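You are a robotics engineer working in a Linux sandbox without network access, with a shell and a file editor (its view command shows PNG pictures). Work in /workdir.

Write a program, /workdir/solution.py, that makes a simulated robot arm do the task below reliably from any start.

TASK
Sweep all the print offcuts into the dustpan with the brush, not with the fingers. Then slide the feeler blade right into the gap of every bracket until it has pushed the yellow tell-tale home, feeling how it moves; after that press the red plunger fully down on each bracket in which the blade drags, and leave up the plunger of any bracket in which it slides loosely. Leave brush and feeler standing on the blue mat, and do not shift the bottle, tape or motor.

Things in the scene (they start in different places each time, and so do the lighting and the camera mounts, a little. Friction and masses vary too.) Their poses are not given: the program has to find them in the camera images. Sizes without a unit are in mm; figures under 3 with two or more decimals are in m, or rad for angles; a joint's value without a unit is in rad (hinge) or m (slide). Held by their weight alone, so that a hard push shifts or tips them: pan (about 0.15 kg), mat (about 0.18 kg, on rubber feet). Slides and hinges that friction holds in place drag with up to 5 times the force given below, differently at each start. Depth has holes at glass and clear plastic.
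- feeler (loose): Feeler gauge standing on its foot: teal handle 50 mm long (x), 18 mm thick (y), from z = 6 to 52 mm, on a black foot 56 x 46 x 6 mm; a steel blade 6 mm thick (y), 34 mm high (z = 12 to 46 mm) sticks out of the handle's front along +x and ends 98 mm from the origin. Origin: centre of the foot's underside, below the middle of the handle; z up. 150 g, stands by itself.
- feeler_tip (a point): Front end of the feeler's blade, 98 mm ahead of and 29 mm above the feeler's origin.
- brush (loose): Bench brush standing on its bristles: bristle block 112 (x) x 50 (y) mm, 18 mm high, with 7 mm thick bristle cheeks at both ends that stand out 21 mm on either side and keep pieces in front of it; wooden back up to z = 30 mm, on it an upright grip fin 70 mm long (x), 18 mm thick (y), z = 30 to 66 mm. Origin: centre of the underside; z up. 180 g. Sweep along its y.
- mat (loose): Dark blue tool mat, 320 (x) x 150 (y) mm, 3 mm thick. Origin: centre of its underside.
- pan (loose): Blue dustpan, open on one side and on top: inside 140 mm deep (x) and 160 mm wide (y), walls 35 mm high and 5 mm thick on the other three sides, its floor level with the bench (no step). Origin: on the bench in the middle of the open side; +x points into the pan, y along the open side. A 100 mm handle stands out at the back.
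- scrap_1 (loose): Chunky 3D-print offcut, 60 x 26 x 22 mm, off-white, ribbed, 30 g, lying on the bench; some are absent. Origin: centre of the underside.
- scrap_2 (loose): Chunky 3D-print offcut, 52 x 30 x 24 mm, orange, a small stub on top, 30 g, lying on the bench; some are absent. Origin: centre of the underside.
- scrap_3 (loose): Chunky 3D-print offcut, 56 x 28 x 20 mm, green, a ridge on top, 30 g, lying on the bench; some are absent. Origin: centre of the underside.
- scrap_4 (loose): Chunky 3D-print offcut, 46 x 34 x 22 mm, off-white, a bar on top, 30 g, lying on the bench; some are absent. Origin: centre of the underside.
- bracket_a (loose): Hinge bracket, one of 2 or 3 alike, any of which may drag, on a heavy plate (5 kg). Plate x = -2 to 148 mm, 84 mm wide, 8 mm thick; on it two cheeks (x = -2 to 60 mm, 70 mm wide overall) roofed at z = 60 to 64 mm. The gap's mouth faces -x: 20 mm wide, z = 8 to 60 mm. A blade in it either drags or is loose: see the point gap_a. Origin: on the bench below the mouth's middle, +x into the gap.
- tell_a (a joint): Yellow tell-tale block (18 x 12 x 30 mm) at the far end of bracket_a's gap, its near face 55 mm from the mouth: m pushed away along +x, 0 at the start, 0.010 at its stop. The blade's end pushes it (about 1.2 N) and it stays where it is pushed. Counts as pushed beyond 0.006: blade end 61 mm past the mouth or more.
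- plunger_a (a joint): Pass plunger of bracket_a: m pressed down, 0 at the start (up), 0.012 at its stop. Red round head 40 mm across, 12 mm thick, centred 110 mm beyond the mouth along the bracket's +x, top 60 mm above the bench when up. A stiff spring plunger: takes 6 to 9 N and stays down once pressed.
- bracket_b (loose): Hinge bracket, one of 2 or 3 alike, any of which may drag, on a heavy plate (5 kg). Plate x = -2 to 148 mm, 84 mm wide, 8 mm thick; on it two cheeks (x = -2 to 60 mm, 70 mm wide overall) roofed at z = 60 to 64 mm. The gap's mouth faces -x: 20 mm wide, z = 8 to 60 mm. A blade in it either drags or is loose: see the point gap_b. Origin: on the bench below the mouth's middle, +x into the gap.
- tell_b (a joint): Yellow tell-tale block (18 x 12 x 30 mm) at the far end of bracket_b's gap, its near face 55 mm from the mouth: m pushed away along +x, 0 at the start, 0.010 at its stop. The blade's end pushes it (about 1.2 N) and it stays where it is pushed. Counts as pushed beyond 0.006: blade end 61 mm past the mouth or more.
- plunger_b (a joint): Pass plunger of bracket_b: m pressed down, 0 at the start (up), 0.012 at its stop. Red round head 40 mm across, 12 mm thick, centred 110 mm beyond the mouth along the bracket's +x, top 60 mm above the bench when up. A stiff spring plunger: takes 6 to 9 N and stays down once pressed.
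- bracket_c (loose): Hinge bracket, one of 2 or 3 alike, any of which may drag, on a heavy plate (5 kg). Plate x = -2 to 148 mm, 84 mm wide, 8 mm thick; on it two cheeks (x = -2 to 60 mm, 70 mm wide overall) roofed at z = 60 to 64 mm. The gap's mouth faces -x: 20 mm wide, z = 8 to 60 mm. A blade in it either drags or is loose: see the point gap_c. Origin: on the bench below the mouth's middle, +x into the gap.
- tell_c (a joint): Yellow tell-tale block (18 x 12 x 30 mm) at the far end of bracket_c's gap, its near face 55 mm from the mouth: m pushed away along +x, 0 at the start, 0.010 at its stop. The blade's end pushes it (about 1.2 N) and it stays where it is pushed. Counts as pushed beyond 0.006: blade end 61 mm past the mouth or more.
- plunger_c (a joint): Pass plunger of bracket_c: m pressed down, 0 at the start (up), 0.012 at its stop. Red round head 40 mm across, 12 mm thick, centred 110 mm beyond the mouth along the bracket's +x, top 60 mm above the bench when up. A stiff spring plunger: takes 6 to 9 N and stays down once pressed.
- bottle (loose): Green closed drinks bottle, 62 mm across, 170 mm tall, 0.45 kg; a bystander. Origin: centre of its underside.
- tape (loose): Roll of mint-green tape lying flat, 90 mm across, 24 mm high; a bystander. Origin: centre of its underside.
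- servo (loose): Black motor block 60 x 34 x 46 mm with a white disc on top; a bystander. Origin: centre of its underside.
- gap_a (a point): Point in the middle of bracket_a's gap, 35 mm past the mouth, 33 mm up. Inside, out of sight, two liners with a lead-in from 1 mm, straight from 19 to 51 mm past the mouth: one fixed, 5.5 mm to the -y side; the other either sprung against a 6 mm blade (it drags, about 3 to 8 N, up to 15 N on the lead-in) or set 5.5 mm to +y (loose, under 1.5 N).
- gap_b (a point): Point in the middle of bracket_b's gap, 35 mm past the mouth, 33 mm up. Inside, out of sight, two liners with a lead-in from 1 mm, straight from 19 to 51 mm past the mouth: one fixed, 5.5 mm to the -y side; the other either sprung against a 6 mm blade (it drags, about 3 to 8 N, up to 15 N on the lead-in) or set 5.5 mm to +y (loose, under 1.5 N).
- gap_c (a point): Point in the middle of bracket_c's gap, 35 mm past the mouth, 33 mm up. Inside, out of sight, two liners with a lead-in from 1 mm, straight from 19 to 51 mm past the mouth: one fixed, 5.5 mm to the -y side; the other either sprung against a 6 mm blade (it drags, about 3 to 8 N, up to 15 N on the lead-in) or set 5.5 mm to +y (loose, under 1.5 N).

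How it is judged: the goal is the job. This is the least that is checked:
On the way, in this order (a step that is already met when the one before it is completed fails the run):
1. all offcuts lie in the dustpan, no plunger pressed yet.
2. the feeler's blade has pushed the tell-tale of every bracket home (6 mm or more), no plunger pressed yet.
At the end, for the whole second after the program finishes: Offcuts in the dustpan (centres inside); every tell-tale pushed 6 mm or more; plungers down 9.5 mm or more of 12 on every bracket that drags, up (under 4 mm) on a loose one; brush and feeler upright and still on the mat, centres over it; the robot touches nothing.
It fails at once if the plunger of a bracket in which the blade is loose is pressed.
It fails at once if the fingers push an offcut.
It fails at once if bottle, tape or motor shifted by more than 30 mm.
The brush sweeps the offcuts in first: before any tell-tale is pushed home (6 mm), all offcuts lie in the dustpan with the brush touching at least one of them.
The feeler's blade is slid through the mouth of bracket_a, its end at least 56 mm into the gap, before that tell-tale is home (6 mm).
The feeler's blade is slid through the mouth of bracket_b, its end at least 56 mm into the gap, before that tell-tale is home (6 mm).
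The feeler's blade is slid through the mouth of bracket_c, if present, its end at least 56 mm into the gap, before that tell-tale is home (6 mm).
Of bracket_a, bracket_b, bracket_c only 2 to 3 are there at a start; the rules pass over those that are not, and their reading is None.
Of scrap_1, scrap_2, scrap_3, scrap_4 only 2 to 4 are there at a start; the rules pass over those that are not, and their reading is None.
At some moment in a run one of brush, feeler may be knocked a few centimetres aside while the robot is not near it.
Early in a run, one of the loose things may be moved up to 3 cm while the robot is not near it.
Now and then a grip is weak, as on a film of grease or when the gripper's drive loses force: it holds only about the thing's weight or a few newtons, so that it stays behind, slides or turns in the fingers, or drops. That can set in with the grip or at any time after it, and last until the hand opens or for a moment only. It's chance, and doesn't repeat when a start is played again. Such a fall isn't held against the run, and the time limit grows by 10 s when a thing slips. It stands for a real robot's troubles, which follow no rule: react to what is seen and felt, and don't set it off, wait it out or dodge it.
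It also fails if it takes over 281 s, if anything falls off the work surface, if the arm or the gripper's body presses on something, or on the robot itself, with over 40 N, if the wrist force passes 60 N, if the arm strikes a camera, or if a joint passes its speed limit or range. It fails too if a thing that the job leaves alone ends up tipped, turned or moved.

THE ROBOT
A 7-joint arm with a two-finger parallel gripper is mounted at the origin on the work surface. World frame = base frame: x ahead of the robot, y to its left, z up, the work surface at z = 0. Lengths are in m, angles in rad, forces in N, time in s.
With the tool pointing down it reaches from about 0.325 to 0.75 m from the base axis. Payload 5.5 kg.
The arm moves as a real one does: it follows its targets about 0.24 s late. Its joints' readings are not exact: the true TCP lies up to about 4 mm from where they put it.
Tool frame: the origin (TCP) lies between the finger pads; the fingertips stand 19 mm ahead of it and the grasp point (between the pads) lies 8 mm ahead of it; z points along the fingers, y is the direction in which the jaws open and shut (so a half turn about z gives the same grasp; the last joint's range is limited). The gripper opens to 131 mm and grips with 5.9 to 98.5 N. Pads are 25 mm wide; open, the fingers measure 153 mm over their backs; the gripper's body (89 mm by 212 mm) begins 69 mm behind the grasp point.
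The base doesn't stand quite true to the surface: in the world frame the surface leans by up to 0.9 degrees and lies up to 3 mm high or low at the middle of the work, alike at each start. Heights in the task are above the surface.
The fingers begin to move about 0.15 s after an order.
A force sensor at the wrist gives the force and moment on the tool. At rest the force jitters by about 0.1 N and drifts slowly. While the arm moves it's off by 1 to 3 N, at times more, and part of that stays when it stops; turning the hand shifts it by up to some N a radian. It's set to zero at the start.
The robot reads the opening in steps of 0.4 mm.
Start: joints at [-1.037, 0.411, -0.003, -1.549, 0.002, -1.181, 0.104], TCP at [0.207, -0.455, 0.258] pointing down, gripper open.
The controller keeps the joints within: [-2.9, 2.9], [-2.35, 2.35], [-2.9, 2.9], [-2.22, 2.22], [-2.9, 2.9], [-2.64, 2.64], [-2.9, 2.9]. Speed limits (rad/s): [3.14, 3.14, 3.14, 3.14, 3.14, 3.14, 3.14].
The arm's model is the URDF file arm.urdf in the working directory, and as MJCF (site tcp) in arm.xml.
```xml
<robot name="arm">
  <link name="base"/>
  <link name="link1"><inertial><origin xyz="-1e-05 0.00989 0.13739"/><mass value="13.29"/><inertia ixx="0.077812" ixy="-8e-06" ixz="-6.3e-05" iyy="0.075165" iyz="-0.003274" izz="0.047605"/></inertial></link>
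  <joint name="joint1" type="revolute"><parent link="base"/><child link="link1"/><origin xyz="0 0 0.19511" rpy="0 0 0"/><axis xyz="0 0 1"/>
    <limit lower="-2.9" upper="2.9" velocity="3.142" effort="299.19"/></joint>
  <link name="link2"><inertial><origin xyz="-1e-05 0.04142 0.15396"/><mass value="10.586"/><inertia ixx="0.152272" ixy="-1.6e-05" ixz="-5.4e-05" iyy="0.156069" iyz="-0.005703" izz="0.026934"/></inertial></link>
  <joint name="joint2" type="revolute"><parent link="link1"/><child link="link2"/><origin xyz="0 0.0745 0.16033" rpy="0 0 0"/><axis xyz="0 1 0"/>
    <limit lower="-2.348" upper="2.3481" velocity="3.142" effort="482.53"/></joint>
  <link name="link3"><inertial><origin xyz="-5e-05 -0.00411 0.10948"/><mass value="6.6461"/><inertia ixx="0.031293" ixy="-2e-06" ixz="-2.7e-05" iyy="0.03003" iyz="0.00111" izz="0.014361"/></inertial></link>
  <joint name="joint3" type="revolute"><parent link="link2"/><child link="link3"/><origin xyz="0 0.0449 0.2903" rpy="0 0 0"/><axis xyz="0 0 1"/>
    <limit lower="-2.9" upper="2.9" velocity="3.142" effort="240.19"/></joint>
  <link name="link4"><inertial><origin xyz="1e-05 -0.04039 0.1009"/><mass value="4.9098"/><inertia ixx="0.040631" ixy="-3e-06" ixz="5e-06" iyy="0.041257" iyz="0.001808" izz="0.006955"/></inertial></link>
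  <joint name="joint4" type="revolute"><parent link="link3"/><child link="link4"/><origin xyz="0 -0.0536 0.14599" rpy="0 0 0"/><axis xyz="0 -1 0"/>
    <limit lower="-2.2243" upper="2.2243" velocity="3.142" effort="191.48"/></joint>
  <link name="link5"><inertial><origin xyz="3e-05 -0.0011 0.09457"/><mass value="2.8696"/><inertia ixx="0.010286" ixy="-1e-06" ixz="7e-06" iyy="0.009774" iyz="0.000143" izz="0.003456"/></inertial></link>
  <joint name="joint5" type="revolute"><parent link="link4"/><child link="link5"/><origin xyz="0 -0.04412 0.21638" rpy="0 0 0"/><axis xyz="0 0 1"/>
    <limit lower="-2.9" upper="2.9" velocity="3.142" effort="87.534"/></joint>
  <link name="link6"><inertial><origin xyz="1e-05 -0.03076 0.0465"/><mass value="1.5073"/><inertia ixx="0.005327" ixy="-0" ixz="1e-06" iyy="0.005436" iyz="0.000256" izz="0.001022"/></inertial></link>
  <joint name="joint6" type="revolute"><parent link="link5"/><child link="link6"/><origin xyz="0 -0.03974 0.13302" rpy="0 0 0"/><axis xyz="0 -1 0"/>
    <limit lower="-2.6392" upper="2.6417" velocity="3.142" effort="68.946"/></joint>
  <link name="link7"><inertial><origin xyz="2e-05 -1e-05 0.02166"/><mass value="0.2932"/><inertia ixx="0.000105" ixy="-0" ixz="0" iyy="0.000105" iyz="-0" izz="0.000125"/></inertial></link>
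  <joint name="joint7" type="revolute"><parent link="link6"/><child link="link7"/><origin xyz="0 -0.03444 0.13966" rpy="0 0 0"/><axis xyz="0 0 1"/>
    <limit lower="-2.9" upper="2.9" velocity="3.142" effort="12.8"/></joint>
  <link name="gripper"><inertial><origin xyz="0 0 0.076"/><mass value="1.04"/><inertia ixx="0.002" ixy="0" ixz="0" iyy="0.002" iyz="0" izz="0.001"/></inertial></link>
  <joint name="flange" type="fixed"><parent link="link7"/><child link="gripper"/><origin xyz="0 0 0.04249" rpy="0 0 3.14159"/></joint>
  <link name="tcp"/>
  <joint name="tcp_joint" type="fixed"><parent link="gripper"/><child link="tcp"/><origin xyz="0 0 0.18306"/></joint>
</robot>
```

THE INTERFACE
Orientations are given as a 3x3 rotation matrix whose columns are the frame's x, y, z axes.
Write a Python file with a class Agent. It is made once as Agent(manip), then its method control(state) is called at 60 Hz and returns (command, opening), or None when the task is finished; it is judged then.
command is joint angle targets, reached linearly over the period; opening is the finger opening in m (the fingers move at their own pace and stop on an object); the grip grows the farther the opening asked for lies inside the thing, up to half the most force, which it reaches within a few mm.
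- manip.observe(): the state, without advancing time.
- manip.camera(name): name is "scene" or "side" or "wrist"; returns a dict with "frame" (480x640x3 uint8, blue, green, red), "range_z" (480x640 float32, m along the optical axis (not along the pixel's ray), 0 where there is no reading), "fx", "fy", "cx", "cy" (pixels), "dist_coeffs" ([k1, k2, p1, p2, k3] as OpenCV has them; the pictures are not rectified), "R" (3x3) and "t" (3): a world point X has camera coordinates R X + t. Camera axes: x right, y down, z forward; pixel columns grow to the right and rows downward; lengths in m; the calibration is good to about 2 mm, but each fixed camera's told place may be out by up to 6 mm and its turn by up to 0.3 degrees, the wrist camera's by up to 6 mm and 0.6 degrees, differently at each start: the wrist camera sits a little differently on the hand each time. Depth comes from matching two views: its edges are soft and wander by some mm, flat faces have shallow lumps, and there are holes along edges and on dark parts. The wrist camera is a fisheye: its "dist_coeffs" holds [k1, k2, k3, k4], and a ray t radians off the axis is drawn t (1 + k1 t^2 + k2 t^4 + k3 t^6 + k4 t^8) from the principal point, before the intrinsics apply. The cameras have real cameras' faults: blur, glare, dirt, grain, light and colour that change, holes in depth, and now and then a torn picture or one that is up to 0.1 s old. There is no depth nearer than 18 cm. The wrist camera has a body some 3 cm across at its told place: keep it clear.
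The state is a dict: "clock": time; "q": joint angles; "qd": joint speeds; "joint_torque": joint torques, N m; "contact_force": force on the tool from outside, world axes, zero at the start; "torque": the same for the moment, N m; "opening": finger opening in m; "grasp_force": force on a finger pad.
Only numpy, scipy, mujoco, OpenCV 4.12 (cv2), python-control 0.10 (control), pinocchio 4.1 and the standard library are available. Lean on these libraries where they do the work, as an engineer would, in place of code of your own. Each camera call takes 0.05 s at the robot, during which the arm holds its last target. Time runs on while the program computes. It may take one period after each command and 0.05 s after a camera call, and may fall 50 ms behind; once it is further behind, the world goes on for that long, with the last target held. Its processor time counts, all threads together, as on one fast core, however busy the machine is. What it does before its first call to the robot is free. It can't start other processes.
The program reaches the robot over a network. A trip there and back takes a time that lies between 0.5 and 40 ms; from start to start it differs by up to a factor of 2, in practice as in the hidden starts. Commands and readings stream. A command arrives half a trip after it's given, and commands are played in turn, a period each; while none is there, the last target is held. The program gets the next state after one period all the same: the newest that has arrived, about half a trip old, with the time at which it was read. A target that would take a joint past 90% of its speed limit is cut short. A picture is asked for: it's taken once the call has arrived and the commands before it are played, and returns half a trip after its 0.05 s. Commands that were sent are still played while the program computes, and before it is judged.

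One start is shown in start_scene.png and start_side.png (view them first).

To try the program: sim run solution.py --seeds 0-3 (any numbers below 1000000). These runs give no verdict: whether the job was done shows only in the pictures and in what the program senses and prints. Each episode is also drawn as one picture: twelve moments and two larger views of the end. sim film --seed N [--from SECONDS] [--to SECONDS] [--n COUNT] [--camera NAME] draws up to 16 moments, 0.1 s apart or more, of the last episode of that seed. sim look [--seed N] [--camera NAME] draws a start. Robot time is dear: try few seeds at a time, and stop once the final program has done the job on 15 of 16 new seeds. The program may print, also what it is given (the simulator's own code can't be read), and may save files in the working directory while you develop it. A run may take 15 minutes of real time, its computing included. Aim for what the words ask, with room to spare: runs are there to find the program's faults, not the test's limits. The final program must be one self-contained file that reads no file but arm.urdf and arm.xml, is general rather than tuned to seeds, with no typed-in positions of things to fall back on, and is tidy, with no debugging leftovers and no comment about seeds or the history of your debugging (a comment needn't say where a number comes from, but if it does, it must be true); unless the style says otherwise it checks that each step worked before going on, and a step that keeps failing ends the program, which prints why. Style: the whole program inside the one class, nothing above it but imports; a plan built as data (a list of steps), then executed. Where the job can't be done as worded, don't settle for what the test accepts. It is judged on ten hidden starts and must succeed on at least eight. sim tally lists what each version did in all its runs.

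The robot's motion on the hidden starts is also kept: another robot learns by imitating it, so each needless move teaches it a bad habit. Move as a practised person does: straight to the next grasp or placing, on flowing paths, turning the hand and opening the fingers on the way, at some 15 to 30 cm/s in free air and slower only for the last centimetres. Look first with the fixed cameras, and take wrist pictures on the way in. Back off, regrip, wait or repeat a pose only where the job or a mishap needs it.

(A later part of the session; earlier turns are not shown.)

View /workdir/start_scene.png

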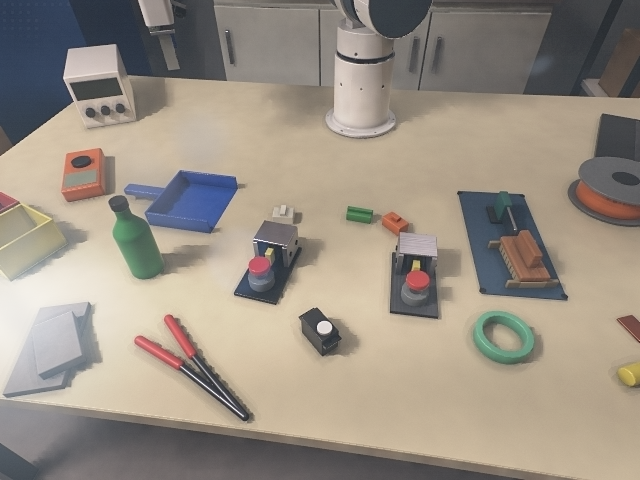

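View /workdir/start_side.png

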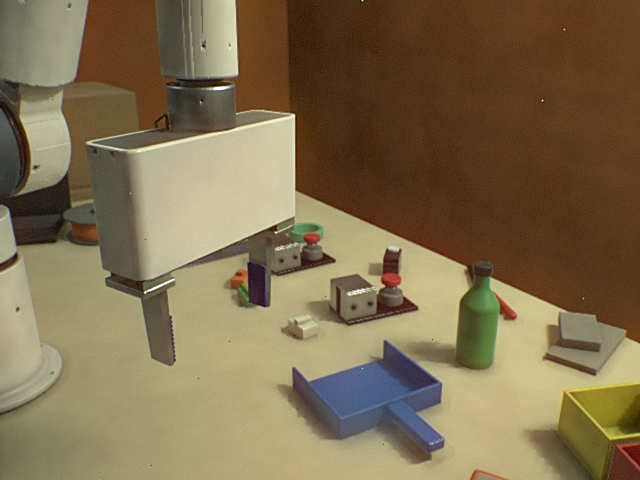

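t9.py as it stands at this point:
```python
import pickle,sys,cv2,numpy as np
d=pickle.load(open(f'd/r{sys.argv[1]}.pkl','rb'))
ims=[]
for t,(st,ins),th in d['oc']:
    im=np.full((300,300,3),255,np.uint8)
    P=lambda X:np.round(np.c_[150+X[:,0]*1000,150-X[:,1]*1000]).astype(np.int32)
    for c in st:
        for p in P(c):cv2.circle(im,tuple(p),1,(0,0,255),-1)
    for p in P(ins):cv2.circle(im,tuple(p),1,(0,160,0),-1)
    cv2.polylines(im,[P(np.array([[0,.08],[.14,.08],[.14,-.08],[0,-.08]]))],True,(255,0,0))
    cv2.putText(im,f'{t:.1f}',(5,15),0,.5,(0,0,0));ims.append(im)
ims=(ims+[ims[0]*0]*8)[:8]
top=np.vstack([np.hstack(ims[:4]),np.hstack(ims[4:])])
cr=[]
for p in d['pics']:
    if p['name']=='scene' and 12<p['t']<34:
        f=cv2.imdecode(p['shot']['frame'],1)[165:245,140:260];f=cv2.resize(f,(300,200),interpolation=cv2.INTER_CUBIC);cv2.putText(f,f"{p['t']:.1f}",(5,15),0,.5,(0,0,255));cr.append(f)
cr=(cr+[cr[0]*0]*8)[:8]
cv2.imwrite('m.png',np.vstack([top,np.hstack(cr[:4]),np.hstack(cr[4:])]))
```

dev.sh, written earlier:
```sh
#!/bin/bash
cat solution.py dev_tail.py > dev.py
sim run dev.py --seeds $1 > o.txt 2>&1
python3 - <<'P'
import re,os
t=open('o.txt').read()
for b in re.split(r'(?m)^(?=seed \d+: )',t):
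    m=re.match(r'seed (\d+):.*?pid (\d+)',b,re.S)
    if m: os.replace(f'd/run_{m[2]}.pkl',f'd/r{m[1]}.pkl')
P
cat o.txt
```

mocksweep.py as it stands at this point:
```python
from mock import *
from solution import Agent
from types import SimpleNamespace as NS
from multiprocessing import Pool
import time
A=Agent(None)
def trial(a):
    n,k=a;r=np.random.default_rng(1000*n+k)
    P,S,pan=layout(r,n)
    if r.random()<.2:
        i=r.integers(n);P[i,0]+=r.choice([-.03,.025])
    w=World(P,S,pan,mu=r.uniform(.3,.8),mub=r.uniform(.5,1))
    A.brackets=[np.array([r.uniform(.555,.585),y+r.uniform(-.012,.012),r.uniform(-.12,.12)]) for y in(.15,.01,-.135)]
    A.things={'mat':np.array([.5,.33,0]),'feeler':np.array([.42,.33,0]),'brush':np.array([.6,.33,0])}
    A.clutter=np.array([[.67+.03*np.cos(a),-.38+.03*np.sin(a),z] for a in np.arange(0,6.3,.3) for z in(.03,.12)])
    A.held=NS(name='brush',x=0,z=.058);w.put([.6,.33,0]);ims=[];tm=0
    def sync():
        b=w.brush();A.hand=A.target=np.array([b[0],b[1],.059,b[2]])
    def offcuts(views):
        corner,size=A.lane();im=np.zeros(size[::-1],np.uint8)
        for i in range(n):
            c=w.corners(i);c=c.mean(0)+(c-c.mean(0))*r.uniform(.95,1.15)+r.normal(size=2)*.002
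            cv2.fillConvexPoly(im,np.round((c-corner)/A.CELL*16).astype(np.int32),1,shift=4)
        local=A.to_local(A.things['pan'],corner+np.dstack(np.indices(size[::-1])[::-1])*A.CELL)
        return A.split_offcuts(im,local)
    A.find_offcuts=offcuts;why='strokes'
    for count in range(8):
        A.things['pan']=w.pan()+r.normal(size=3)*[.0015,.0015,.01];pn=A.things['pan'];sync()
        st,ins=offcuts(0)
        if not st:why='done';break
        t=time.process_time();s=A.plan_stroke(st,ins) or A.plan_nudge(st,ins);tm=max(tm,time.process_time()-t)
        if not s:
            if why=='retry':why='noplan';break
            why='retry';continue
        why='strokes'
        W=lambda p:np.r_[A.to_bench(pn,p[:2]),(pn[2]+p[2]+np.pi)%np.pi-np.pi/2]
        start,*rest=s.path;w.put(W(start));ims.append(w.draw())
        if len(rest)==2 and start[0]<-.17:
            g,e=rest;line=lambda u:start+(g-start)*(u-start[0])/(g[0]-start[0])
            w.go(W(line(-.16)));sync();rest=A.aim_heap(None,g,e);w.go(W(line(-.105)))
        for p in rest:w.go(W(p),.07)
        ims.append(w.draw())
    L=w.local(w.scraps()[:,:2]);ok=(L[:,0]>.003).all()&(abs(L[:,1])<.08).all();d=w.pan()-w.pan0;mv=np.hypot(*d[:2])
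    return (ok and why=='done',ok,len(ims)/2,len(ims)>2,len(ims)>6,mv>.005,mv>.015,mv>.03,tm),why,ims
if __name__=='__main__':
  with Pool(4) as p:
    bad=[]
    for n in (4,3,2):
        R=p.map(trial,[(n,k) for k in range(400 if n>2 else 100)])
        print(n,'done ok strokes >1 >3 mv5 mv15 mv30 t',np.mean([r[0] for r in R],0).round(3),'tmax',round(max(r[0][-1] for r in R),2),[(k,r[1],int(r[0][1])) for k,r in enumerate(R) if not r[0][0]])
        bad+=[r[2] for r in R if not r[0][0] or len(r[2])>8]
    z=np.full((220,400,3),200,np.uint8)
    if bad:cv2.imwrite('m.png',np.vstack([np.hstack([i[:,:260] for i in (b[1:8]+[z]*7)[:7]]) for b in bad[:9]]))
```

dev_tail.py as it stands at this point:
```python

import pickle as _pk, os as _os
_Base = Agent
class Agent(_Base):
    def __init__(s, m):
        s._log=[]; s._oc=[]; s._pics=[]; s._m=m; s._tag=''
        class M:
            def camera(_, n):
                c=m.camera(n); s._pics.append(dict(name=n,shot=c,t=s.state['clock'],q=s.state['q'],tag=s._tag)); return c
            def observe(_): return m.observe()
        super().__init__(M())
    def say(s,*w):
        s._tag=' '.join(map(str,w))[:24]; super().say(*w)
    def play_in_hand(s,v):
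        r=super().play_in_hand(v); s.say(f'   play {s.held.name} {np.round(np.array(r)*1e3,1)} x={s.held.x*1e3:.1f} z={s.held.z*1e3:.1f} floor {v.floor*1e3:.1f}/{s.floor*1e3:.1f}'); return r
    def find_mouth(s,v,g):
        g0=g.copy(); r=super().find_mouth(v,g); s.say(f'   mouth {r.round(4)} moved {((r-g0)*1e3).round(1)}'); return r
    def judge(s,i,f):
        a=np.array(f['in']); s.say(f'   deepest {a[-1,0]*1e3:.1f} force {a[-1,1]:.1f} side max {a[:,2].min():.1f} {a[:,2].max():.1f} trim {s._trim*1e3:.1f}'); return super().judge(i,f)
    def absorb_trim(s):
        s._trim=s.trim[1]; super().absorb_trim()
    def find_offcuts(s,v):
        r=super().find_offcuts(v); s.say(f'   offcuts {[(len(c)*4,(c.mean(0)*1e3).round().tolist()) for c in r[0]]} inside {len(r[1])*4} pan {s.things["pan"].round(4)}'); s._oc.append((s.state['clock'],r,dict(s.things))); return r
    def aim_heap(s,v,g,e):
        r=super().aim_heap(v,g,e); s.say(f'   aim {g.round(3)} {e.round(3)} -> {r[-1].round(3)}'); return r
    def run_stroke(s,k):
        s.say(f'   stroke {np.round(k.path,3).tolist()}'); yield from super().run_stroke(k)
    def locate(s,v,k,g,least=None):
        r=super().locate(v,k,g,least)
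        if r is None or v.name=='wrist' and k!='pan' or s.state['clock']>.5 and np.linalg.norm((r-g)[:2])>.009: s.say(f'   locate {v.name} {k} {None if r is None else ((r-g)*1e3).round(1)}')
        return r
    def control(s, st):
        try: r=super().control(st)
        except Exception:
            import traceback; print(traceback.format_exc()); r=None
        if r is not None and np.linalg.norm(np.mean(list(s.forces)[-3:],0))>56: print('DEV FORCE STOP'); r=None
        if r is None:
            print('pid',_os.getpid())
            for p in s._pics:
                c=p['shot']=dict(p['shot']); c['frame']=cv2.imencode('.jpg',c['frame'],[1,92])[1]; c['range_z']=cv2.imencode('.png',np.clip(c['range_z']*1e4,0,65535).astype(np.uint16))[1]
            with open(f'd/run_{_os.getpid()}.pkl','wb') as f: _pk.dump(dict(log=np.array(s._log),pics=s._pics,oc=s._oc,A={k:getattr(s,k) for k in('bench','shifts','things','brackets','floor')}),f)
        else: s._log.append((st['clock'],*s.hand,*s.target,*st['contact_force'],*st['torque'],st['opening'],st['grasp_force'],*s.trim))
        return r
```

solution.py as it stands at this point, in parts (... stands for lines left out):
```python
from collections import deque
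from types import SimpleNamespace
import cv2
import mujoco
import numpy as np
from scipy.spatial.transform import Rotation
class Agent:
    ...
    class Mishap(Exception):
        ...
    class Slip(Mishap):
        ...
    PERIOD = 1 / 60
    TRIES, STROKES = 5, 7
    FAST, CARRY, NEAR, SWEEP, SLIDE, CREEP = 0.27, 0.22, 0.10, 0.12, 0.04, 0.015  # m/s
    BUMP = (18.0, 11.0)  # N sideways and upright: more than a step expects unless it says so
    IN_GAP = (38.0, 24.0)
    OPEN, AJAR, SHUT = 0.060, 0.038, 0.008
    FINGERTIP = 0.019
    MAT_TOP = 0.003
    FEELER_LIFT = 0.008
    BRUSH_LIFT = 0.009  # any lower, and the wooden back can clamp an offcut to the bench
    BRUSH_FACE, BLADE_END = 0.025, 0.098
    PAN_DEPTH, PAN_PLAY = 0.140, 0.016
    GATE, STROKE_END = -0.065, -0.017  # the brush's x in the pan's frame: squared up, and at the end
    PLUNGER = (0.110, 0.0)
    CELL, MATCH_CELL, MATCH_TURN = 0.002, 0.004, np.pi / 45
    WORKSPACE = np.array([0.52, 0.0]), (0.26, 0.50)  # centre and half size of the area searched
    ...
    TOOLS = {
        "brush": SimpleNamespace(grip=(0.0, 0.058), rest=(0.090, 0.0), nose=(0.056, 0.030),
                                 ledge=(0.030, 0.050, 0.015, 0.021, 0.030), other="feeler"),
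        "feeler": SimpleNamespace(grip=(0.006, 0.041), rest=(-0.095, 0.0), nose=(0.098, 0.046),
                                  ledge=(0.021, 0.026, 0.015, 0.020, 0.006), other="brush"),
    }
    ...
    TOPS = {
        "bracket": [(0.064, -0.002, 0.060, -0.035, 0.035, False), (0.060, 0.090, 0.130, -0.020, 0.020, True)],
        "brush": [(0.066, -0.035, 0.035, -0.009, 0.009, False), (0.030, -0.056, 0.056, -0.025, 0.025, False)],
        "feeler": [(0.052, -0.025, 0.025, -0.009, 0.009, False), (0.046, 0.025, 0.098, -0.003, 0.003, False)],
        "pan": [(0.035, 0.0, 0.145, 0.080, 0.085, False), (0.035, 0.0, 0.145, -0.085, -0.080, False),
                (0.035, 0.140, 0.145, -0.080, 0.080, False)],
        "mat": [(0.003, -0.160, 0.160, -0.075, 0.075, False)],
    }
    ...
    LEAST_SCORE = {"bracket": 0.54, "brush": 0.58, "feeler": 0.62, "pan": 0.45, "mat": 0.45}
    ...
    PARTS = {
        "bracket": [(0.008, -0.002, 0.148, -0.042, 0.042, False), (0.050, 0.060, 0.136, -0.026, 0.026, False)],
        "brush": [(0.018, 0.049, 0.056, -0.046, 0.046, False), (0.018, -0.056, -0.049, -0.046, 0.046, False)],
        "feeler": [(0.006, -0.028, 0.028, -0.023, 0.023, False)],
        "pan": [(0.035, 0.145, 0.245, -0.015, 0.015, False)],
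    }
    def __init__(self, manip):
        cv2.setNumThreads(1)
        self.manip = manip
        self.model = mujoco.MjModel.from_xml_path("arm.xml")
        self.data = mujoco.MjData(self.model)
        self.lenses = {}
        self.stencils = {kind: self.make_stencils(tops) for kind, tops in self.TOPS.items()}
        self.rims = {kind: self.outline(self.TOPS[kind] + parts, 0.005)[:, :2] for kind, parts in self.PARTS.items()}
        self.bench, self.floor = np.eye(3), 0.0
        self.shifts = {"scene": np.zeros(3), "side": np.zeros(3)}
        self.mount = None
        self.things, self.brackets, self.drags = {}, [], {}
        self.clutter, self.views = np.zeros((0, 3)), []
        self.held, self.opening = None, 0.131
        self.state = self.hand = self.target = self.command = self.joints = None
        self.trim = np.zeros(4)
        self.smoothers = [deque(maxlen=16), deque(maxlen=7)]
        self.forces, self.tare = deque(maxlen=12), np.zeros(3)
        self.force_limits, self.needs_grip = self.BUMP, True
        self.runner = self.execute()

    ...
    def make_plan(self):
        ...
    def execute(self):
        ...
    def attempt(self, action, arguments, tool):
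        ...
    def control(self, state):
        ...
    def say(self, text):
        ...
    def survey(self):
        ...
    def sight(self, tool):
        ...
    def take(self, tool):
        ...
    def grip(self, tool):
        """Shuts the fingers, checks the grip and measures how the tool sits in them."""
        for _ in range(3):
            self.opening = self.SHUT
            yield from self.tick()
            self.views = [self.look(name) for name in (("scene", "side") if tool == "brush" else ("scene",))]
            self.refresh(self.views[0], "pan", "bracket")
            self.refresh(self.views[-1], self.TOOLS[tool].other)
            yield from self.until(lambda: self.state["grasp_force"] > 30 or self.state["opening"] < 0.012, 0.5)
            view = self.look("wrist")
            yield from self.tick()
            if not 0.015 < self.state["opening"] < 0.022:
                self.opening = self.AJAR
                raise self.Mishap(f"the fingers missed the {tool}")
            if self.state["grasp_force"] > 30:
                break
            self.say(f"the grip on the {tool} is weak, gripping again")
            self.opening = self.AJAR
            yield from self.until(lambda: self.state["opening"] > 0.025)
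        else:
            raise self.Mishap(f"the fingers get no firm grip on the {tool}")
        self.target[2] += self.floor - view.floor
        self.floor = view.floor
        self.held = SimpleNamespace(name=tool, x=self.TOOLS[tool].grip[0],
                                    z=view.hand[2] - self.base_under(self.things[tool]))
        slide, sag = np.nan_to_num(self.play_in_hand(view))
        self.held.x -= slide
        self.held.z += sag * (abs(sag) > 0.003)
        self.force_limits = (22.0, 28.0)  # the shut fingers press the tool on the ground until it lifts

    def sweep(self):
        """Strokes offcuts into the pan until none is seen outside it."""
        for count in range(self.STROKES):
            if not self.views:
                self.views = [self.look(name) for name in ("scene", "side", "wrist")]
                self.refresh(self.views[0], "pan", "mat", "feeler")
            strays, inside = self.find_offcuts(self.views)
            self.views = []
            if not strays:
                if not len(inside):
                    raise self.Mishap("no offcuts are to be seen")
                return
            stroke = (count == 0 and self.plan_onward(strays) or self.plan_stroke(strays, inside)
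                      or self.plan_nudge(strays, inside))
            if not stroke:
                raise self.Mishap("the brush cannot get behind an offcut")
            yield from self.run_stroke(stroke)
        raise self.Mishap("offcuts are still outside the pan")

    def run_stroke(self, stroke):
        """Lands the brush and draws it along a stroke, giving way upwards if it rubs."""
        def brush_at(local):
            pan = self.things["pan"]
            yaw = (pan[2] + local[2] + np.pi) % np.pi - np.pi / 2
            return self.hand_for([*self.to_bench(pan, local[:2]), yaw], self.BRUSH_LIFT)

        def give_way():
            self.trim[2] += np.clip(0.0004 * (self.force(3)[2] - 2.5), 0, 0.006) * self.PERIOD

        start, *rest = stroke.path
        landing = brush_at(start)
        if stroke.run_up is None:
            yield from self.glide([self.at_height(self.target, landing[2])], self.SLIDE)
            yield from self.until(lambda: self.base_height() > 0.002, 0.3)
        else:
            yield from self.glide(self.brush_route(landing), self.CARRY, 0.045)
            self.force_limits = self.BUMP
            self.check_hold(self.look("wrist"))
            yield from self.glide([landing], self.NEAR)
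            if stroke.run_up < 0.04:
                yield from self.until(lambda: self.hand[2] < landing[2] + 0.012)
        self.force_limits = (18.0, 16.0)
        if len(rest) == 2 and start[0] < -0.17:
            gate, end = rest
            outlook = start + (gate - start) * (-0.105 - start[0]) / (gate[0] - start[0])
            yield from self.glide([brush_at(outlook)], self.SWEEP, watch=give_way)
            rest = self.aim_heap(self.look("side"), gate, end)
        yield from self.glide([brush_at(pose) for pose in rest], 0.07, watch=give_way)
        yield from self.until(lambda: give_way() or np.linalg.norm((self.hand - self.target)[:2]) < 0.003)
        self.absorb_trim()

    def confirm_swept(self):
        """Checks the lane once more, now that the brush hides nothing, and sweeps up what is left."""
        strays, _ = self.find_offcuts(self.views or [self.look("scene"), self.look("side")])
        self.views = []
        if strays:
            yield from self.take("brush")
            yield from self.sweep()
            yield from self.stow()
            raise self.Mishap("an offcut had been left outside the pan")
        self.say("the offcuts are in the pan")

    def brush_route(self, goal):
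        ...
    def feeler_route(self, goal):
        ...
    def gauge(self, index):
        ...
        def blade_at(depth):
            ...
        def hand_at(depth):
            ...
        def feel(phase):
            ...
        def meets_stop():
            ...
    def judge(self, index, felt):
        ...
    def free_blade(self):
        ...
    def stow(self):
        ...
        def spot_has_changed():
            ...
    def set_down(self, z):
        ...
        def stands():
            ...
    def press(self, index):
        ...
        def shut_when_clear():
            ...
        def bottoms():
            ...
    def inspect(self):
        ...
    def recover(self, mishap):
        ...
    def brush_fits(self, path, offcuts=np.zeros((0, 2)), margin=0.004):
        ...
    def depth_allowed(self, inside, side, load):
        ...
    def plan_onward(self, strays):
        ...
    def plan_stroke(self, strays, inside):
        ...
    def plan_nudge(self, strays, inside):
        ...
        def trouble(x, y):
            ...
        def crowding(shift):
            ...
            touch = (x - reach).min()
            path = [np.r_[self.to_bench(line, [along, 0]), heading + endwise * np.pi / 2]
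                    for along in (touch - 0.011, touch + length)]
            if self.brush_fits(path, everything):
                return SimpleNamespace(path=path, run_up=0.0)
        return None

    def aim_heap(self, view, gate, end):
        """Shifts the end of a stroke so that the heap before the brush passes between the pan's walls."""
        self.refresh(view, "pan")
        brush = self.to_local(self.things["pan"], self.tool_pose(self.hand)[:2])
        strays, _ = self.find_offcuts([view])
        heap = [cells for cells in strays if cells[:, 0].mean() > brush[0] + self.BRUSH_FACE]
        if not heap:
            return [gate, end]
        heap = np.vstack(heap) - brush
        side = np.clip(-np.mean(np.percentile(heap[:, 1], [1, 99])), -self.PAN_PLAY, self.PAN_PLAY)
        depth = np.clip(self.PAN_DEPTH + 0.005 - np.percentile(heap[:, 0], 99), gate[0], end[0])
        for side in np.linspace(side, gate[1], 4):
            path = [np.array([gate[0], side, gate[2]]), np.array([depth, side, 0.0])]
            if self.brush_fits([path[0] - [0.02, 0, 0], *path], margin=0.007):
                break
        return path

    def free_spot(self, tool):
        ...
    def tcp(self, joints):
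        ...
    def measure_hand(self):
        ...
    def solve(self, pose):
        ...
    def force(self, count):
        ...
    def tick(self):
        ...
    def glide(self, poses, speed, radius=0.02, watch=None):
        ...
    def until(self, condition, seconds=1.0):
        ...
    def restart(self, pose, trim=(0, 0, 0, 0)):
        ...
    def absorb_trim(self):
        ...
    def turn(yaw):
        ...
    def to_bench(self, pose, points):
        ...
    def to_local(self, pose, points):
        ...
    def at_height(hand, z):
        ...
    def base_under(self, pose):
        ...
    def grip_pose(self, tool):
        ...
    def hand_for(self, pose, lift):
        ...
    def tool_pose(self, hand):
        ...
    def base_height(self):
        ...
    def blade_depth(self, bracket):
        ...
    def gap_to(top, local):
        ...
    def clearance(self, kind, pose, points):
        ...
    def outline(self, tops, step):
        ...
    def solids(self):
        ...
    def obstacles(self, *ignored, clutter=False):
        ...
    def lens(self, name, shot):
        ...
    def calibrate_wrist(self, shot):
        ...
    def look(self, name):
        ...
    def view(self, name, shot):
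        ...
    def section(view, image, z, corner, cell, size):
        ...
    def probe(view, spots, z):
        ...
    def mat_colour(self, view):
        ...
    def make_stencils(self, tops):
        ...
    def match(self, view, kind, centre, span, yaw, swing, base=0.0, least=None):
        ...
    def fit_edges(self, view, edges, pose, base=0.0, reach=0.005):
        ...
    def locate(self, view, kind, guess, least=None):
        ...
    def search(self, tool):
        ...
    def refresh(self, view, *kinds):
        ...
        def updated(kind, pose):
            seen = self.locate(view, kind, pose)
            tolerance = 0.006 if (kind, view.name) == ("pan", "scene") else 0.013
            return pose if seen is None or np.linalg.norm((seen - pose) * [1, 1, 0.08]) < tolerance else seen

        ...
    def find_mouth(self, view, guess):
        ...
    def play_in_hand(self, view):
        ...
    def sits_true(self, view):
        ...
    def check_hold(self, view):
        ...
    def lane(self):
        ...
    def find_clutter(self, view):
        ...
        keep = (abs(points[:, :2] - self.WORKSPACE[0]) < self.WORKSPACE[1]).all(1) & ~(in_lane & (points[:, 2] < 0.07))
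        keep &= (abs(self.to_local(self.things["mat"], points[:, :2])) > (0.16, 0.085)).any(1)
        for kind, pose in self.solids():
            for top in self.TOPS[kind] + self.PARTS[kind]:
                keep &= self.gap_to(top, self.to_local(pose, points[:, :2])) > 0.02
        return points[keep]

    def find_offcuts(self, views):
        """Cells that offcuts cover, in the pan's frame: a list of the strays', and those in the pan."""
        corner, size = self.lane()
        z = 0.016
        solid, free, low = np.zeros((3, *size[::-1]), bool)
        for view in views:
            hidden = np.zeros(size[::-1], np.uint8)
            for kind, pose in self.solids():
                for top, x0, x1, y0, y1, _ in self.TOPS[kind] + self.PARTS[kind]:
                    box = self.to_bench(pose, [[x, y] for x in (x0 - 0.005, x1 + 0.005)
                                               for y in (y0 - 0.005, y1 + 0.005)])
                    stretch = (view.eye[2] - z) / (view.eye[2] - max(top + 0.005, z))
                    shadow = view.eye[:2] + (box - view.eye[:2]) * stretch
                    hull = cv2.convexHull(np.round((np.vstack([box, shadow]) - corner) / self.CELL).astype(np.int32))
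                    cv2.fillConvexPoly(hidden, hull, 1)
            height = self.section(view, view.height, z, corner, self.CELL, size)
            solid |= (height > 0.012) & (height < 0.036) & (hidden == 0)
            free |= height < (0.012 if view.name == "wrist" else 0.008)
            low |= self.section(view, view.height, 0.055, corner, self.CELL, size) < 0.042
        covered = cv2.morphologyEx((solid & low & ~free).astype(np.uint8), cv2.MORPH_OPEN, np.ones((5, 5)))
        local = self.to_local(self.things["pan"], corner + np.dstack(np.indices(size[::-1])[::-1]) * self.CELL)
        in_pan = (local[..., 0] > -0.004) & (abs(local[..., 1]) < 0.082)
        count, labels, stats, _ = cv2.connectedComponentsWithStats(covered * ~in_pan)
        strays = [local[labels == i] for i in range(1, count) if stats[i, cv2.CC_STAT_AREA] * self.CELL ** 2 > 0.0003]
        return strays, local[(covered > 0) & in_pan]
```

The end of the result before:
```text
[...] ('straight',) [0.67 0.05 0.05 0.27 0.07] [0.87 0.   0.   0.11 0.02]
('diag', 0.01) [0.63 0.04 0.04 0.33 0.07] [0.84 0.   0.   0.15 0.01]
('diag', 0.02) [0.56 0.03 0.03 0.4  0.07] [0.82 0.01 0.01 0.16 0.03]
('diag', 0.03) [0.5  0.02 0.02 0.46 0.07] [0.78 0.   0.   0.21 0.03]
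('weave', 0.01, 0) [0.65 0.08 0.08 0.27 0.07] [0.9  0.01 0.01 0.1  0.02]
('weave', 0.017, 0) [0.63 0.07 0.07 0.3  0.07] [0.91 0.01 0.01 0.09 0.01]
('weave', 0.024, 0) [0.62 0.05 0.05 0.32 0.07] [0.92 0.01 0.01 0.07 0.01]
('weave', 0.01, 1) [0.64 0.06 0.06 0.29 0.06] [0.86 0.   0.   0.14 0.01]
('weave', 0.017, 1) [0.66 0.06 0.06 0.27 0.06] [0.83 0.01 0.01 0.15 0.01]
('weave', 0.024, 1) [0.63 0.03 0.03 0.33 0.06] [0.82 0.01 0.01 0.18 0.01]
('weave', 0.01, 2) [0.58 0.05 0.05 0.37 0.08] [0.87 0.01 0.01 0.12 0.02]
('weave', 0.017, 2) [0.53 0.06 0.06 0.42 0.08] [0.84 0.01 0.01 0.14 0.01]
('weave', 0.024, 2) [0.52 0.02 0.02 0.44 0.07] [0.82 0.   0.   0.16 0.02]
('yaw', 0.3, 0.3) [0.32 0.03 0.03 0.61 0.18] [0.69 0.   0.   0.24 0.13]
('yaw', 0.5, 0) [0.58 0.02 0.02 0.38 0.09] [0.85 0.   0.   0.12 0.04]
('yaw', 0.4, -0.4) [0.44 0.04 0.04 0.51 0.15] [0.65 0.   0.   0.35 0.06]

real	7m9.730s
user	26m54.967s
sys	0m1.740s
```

```bash
cd /workdir && python3 - <<'P'
exec(open('ed.py').read())
rep('''        strays, _ = self.find_offcuts([view])
        heap = [cells for cells in strays if cells[:, 0].mean() > brush[0] + self.BRUSH_FACE]
        if not heap:
            return [gate, end]
        heap = np.vstack(heap) - brush
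''','''        strays, inside = self.find_offcuts([view])
        heap = [cells for cells in strays if cells[:, 0].mean() > brush[0] + self.BRUSH_FACE]
        if not heap:
            return [gate, end]
        heap = np.vstack(heap + [inside] * was_empty) - brush
''')
rep("def aim_heap(self, view, gate, end):","def aim_heap(self, view, gate, end, was_empty):")
rep('''        """Shifts the end of a stroke so that the heap before the brush passes between the pan's walls."""''',
'''        """Shifts the end of a stroke so that the heap before the brush fits between the pan's walls."""''')
rep('''rest = self.aim_heap(self.look("side"), gate, end)''','''rest = self.aim_heap(self.look("side"), gate, end, pan_is_empty)''')
rep('''def run_stroke(self, stroke):''','''def run_stroke(self, stroke, pan_is_empty):''')
block('''        for count in range(self.STROKES):
            if not self.views:''','''            if not strays:
                if not len(inside):''','''        for count in range(self.STROKES):
            strays, inside = self.check_lane("scene", "side", "wrist")
            brush_x = self.to_local(self.things["pan"], self.hand[:2])[0]
            if not strays and -0.12 < brush_x < -0.002 - self.BRUSH_FACE:
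                # Short of the mouth, the brush may hide an offcut that sticks out.
                aside = np.r_[self.hand[:2] + (0, 0.07), self.held.z + 0.06, self.hand[3]]
                yield from self.glide([self.at_height(self.target, aside[2]), aside], self.CARRY)
                yield from self.until(lambda: np.linalg.norm(self.hand - aside) < 0.015)
                strays, inside = self.check_lane("scene", "side", "wrist")
''')
rep("yield from self.run_stroke(stroke)","yield from self.run_stroke(stroke, len(inside) < 100)")
rep('''        strays, _ = self.find_offcuts(self.views or [self.look("scene"), self.look("side")])
        self.views = []
''','''        strays, _ = self.check_lane("scene", "side")
''')
rep('''    def find_offcuts(self, views):''','''    def check_lane(self, *cameras):
        """Finds the pan and the offcuts in the pictures just taken, or else in new ones."""
        views, self.views = self.views or [self.look(name) for name in cameras], []
        self.refresh(views[0], "pan", "mat", "feeler")
        return self.find_offcuts(views)

    def find_offcuts(self, views):''')
rep("in_pan = (local[..., 0] > -0.004)","in_pan = (local[..., 0] > -0.001)")
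rep('tolerance = 0.006 if (kind, view.name)','tolerance = 0.005 if (kind, view.name)')
save()
P
sed -i 's/def aim_heap(s,v,g,e):/def aim_heap(s,v,g,e,w):/; s/super().aim_heap(v,g,e)/super().aim_heap(v,g,e,w)/; s/def run_stroke(s,k):/def run_stroke(s,k,w):/; s/super().run_stroke(k)/super().run_stroke(k,w)/' dev_tail.py
python3 - <<'P'
t=open('/workdir/mocksweep.py').read()
t=t.replace("return A.split_offcuts(im,local)","""in_pan=(local[...,0]>EDGE)&(abs(local[...,1])<.082)
        count,labels,stats,_=cv2.connectedComponentsWithStats(im*~in_pan)
        return [local[labels==i] for i in range(1,count) if stats[i,4]*4e-6>.0003],local[(im>0)&in_pan]""")
t=t.replace("A=Agent(None)","A=Agent(None);EDGE=float(sys.argv[1])").replace("A.aim_heap(None,g,e)","A.aim_heap(None,g,e,len(ins)<100)").replace("400 if n>2 else 100","300").replace("(4,3,2)","(4,3)")
open('/workdir/mocksweep.py','w').write(t)
P
grep -n "self.views" solution.py; export OMP_NUM_THREADS=1 OPENBLAS_NUM_THREADS=1; time python3 mocksweep.py -0.004; python3 mocksweep.py -0.001
```

```text
79:        self.clutter, self.views = np.zeros((0, 3)), []
222:            self.views = [self.look(name) for name in (("scene", "side") if tool == "brush" else ("scene",))]
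223:            self.refresh(self.views[0], "pan", "bracket")
224:            self.refresh(self.views[-1], self.TOOLS[tool].other)
467:            self.views = [self.look("scene"), self.look("side")]
1119:        views, self.views = self.views or [self.look(name) for name in cameras], []
multiprocessing.pool.RemoteTraceback: 
"""
Traceback (most recent call last):
  File "/workdir/mocksweep.py", line 42, in trial
    w.go(W(line(-.16)));sync();rest=A.aim_heap(None,g,e,len(ins)<100);w.go(W(line(-.105)))
                                    ~~~~~~~~~~^^^^^^^^^^^^^^^^^^^^^^^
  File "/workdir/solution.py", line 661, in aim_heap
    self.refresh(view, "pan")
    ~~~~~~~~~~~~^^^^^^^^^^^^^
  File "/workdir/solution.py", line 1057, in refresh
    self.things[kind] = updated(kind, self.things[kind])
                        ~~~~~~~^^^^^^^^^^^^^^^^^^^^^^^^^
  File "/workdir/solution.py", line 1049, in updated
    seen = self.locate(view, kind, pose)
  File "/workdir/solution.py", line 1029, in locate
    least = least or (self.LEAST_SCORE[kind] if view.name == "scene" else 0.5)
                                                ^^^^^^^^^
AttributeError: 'NoneType' object has no attribute 'name'
"""

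The above exception was the direct cause of the following exception:

Traceback (most recent call last):
  File "/workdir/mocksweep.py", line 51, in <module>
    R=p.map(trial,[(n,k) for k in range(300)])
AttributeError: 'NoneType' object has no attribute 'name'

real	0m2.437s
user	0m3.856s
sys	0m0.227s
multiprocessing.pool.RemoteTraceback: 
"""
Traceback (most recent call last):
  File "/workdir/mocksweep.py", line 42, in trial
    w.go(W(line(-.16)));sync();rest=A.aim_heap(None,g,e,len(ins)<100);w.go(W(line(-.105)))
                                    ~~~~~~~~~~^^^^^^^^^^^^^^^^^^^^^^^
  File "/workdir/solution.py", line 661, in aim_heap
    self.refresh(view, "pan")
    ~~~~~~~~~~~~^^^^^^^^^^^^^
  File "/workdir/solution.py", line 1057, in refresh
    self.things[kind] = updated(kind, self.things[kind])
                        ~~~~~~~^^^^^^^^^^^^^^^^^^^^^^^^^
  File "/workdir/solution.py", line 1049, in updated
    seen = self.locate(view, kind, pose)
  File "/workdir/solution.py", line 1029, in locate
    least = least or (self.LEAST_SCORE[kind] if view.name == "scene" else 0.5)
                                                ^^^^^^^^^
AttributeError: 'NoneType' object has no attribute 'name'
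"""

The above exception was the direct cause of the following exception:

Traceback (most recent call last):
  File "/workdir/mocksweep.py", line 51, in <module>
    R=p.map(trial,[(n,k) for k in range(300)])
AttributeError: 'NoneType' object has no attribute 'name'
```

```bash
cd /workdir && python3 - <<'P'
exec(open('ed.py').read())
rep('''        views, self.views = self.views or [self.look(name) for name in cameras], []
        self.refresh(views[0], "pan", "mat", "feeler")
''','''        views, self.views = self.views, []
        if not views:
            views = [self.look(name) for name in cameras]
            self.refresh(views[0], "mat", "feeler")
        self.refresh(views[0], "pan")
''')
rep('''self.refresh(self.views[0], "pan", "bracket")''','''self.refresh(self.views[0], "bracket")''')
save()
P
sed -i 's/^A=Agent(None);/A=Agent(None);A.refresh=lambda *a:0;/' mocksweep.py
export OMP_NUM_THREADS=1 OPENBLAS_NUM_THREADS=1; time python3 mocksweep.py -0.004; python3 mocksweep.py -0.001
```

```text
4 done ok strokes >1 >3 mv5 mv15 mv30 t [0.98  0.983 1.58  0.303 0.04  0.14  0.077 0.033 0.078] tmax 0.55 [(27, 'noplan', 0), (82, 'noplan', 0), (105, 'noplan', 0), (206, 'strokes', 1), (254, 'noplan', 0), (277, 'noplan', 0)]
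3 done ok strokes >1 >3 mv5 mv15 mv30 t [0.993 0.993 1.15  0.093 0.003 0.043 0.02  0.003 0.058] tmax 0.25 [(174, 'noplan', 0), (183, 'noplan', 0)]
4 done ok strokes >1 >3 mv5 mv15 mv30 t [0.977 0.983 1.633 0.35  0.047 0.153 0.077 0.037 0.075] tmax 0.5 [(27, 'noplan', 0), (41, 'noplan', 0), (82, 'noplan', 0), (208, 'noplan', 1), (254, 'noplan', 0), (265, 'strokes', 1), (277, 'noplan', 0)]
3 done ok strokes >1 >3 mv5 mv15 mv30 t [0.993 0.993 1.157 0.097 0.003 0.043 0.02  0.003 0.056] tmax 0.23 [(174, 'noplan', 0), (183, 'noplan', 0)]

real	0m50.813s
user	3m9.326s
sys	0m1.533s
```

```bash
cd /workdir && ./dev.sh 101-101 && python3 t9.py 101
```

View /workdir/m.png

```text
seed 101: ran (54.0 s, 0.33 s of it while the program computed)
  peaks (forces smoothed over 0.04 s; joint_speed as a share of its limit): {'wrist_N': 26.08, 'joint_speed': 0.33}
  printed:
       0.0 s  found 2 brackets
       4.3 s     locate wrist brush [  0.3   1.6 -16.3]
       5.9 s     play brush [ 0.  -0.5] x=0.0 z=57.1 floor -5.4/-5.4
       5.9 s     offcuts [(2056, [-127.0, -12.0]), (1876, [-220.0, -4.0]), (1704, [-303.0, -6.0]), (1944, [-396.0, -2.0])] inside 0 pan [ 0.4692 -0.2725 -1.5817]
       5.9 s     stroke [[-0.497, -0.011, 0.025], [-0.065, 0.0, 0.006], [-0.02, 0.0, 0.0]]
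       7.2 s     play brush [ 0.5 -0.8] x=-0.0 z=57.1 floor -5.4/-5.4
      10.8 s     offcuts [(5428, [-66.0, -2.0])] inside 996 pan [ 0.4692 -0.2725 -1.5817]
      10.8 s     aim [-0.065  0.     0.006] [-0.02  0.    0.  ] -> [-0.041  0.     0.   ]
      12.3 s     offcuts [(444, [-6.0, 10.0])] inside 5752 pan [ 0.4692 -0.2725 -1.5817]
      12.3 s     stroke [[-0.073, -0.035, 1.047], [-0.052, 0.001, 1.047]]
      13.7 s     play brush [ 0.  -0.7] x=-0.0 z=57.1 floor -6.3/-5.4
      15.6 s     offcuts [] inside 6728 pan [ 0.4679 -0.2805 -1.594 ]
      16.7 s     offcuts [(320, [-5.0, 32.0])] inside 7264 pan [ 0.4679 -0.2805 -1.594 ]
      16.7 s     stroke [[-0.086, 0.008, 0.0], [-0.065, 0.008, 0.0], [-0.017, 0.008, 0.0]]
      18.0 s     play brush [-0.5 -0.7] x=-0.0 z=57.1 floor -6.2/-5.4
      19.8 s     locate scene pan [-9.6 -9.1 56.9]
      19.8 s     offcuts [] inside 7264 pan [ 0.4583 -0.2896 -1.5371]
      21.0 s     offcuts [] inside 6532 pan [ 0.4583 -0.2896 -1.5371]
      24.2 s     play brush [-0.5 -0.7] x=-0.0 z=57.1 floor -5.4/-5.4
      25.6 s     offcuts [] inside 7996 pan [ 0.4583 -0.2896 -1.5371]
      25.6 s  the offcuts are in the pan
      27.1 s     locate wrist feeler [ 5.2  1.  11.8]
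      28.8 s     play feeler [-1.5 -0.6] x=6.0 z=41.0 floor -5.2/-5.2
      31.5 s     play feeler [ 1.  -0.5] x=7.5 z=41.0 floor -5.7/-5.2
      31.5 s     mouth [0.584  0.1451 0.029 ] moved [  3.6   3.6 -12.8]
      36.2 s     deepest 64.6 force -19.6 side max -6.4 0.4 trim -2.8
      36.2 s  bracket 1 resists with 12.5 N going in and 10.8 N coming out: it drags
      37.7 s     play feeler [ 0.5 -0.7] x=7.5 z=41.0 floor -6.0/-5.7
      37.7 s     mouth [ 0.5675 -0.0008 -0.0366] moved [2.9 4.1 6.9]
      42.3 s     deepest 64.5 force -17.3 side max -8.2 1.5 trim -3.0
      42.3 s  bracket 2 resists with 11.6 N going in and 11.9 N coming out: it drags
      43.4 s     locate scene brush [-26.7 -15.6 -16.7]
      44.1 s     play feeler [ 0.  -0.7] x=7.5 z=41.0 floor -5.3/-6.0
      48.9 s  plunger 1 pressed by 12.0 mm
      51.6 s  plunger 2 pressed by 11.8 mm
      52.2 s  job done
    pid 28245
seed 101 drawn, picture: /workdir/pics/film_44_101.png
1 run
```

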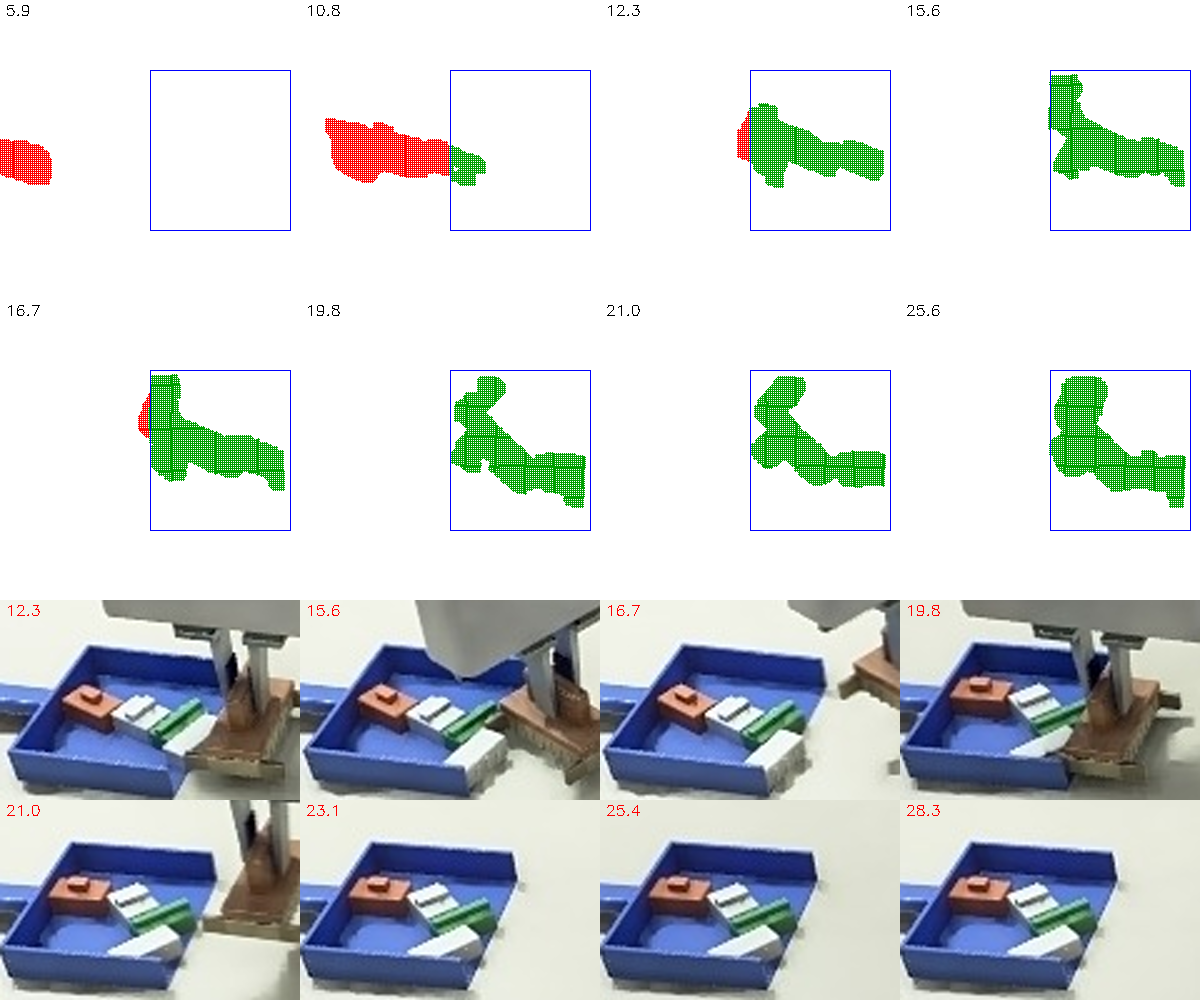

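```bash
cd /workdir && export OMP_NUM_THREADS=1 OPENBLAS_NUM_THREADS=1; for v in 0.001 0.010 0.020 0.035; do sed "s/self.PAN_DEPTH + 0.005 -/self.PAN_DEPTH + $v -/" solution.py > sol_v.py; sed 's/from solution/from sol_v/; s/(4,3):/(4,):/; s/range(300)/range(600)/' mocksweep.py > ms2.py; echo $v; python3 ms2.py -0.001 | cut -c1-130; done
```

```text
0.001
4 done ok strokes >1 >3 mv5 mv15 mv30 t [0.967 0.978 1.615 0.345 0.035 0.138 0.068 0.037 0.081] tmax 0.52 [(27, 'noplan', 0), (82,
0.010
4 done ok strokes >1 >3 mv5 mv15 mv30 t [0.967 0.977 1.583 0.32  0.032 0.145 0.072 0.038 0.084] tmax 0.6 [(27, 'noplan', 0), (41, 
0.020
4 done ok strokes >1 >3 mv5 mv15 mv30 t [0.965 0.977 1.567 0.312 0.032 0.147 0.082 0.043 0.094] tmax 0.58 [(27, 'noplan', 0), (35,
0.035
4 done ok strokes >1 >3 mv5 mv15 mv30 t [0.965 0.977 1.562 0.305 0.032 0.147 0.082 0.045 0.09 ] tmax 0.58 [(27, 'noplan', 0), (35,
```

```bash
cd /workdir && sed -i "s/self.PAN_DEPTH + 0.005 -/self.PAN_DEPTH + 0.010 -/" solution.py && rm -f sol_v.py ms2.py && awk 'length>120' solution.py; sim run solution.py --seeds 200-203
```

```text
seed 200: ran (54.88 s, 0.17 s of it while the program computed)
  peaks (forces smoothed over 0.04 s; joint_speed as a share of its limit): {'wrist_N': 27.27, 'joint_speed': 0.28}
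  printed:
       0.0 s  found 3 brackets
      17.9 s  the offcuts are in the pan
      27.8 s  bracket 1 resists with 9.0 N going in and 8.1 N coming out: it drags
      34.0 s  bracket 2 resists with 9.5 N going in and 10.5 N coming out: it drags
      40.1 s  bracket 3 resists with 4.7 N going in and 9.5 N coming out: it drags
      47.2 s  plunger 1 pressed by 11.9 mm
      49.8 s  plunger 2 pressed by 11.9 mm
      52.6 s  plunger 3 pressed by 11.9 mm
      53.3 s  job done
seed 201: ran (47.04 s, 0.15 s of it while the program computed)
  peaks (forces smoothed over 0.04 s; joint_speed as a share of its limit): {'wrist_N': 26.66, 'joint_speed': 0.34}
  printed:
       0.0 s  found 2 brackets
      17.7 s  the offcuts are in the pan
      27.8 s  bracket 1 resists with 9.6 N going in and 9.7 N coming out: it drags
      34.7 s  bracket 2 resists with 9.4 N going in and 9.5 N coming out: it drags
      41.6 s  plunger 1 pressed by 11.9 mm
      44.8 s  plunger 2 pressed by 12.0 mm
      45.5 s  job done
seed 202: ran (53.45 s, 0.16 s of it while the program computed)
  peaks (forces smoothed over 0.04 s; joint_speed as a share of its limit): {'wrist_N': 25.5, 'joint_speed': 0.28}
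  printed:
       0.0 s  found 3 brackets
      16.9 s  the offcuts are in the pan
      26.9 s  bracket 1 resists with 9.8 N going in and 8.5 N coming out: it drags
      33.0 s  bracket 2 resists with 8.7 N going in and 9.7 N coming out: it drags
      39.0 s  bracket 3 resists with 8.7 N going in and 9.6 N coming out: it drags
      46.0 s  plunger 1 pressed by 12.0 mm
      48.7 s  plunger 2 pressed by 11.9 mm
      51.2 s  plunger 3 pressed by 11.8 mm
      51.9 s  job done
seed 203: ran (45.0 s, 0.16 s of it while the program computed)
  peaks (forces smoothed over 0.04 s; joint_speed as a share of its limit): {'wrist_N': 26.92, 'joint_speed': 0.29}
  printed:
       0.0 s  found 2 brackets
      17.8 s  the offcuts are in the pan
      28.6 s  bracket 1 resists with 0.0 N going in and 0.2 N coming out: it is loose
      34.8 s  bracket 2 resists with 8.2 N going in and 8.5 N coming out: it drags
      42.8 s  plunger 2 pressed by 11.9 mm
      43.5 s  job done
seed 200 drawn, picture: /workdir/pics/film_48_200.png
seed 201 drawn, picture: /workdir/pics/film_48_201.png
seed 202 drawn, picture: /workdir/pics/film_48_202.png
seed 203 drawn, picture: /workdir/pics/film_48_203.png
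4 run
```

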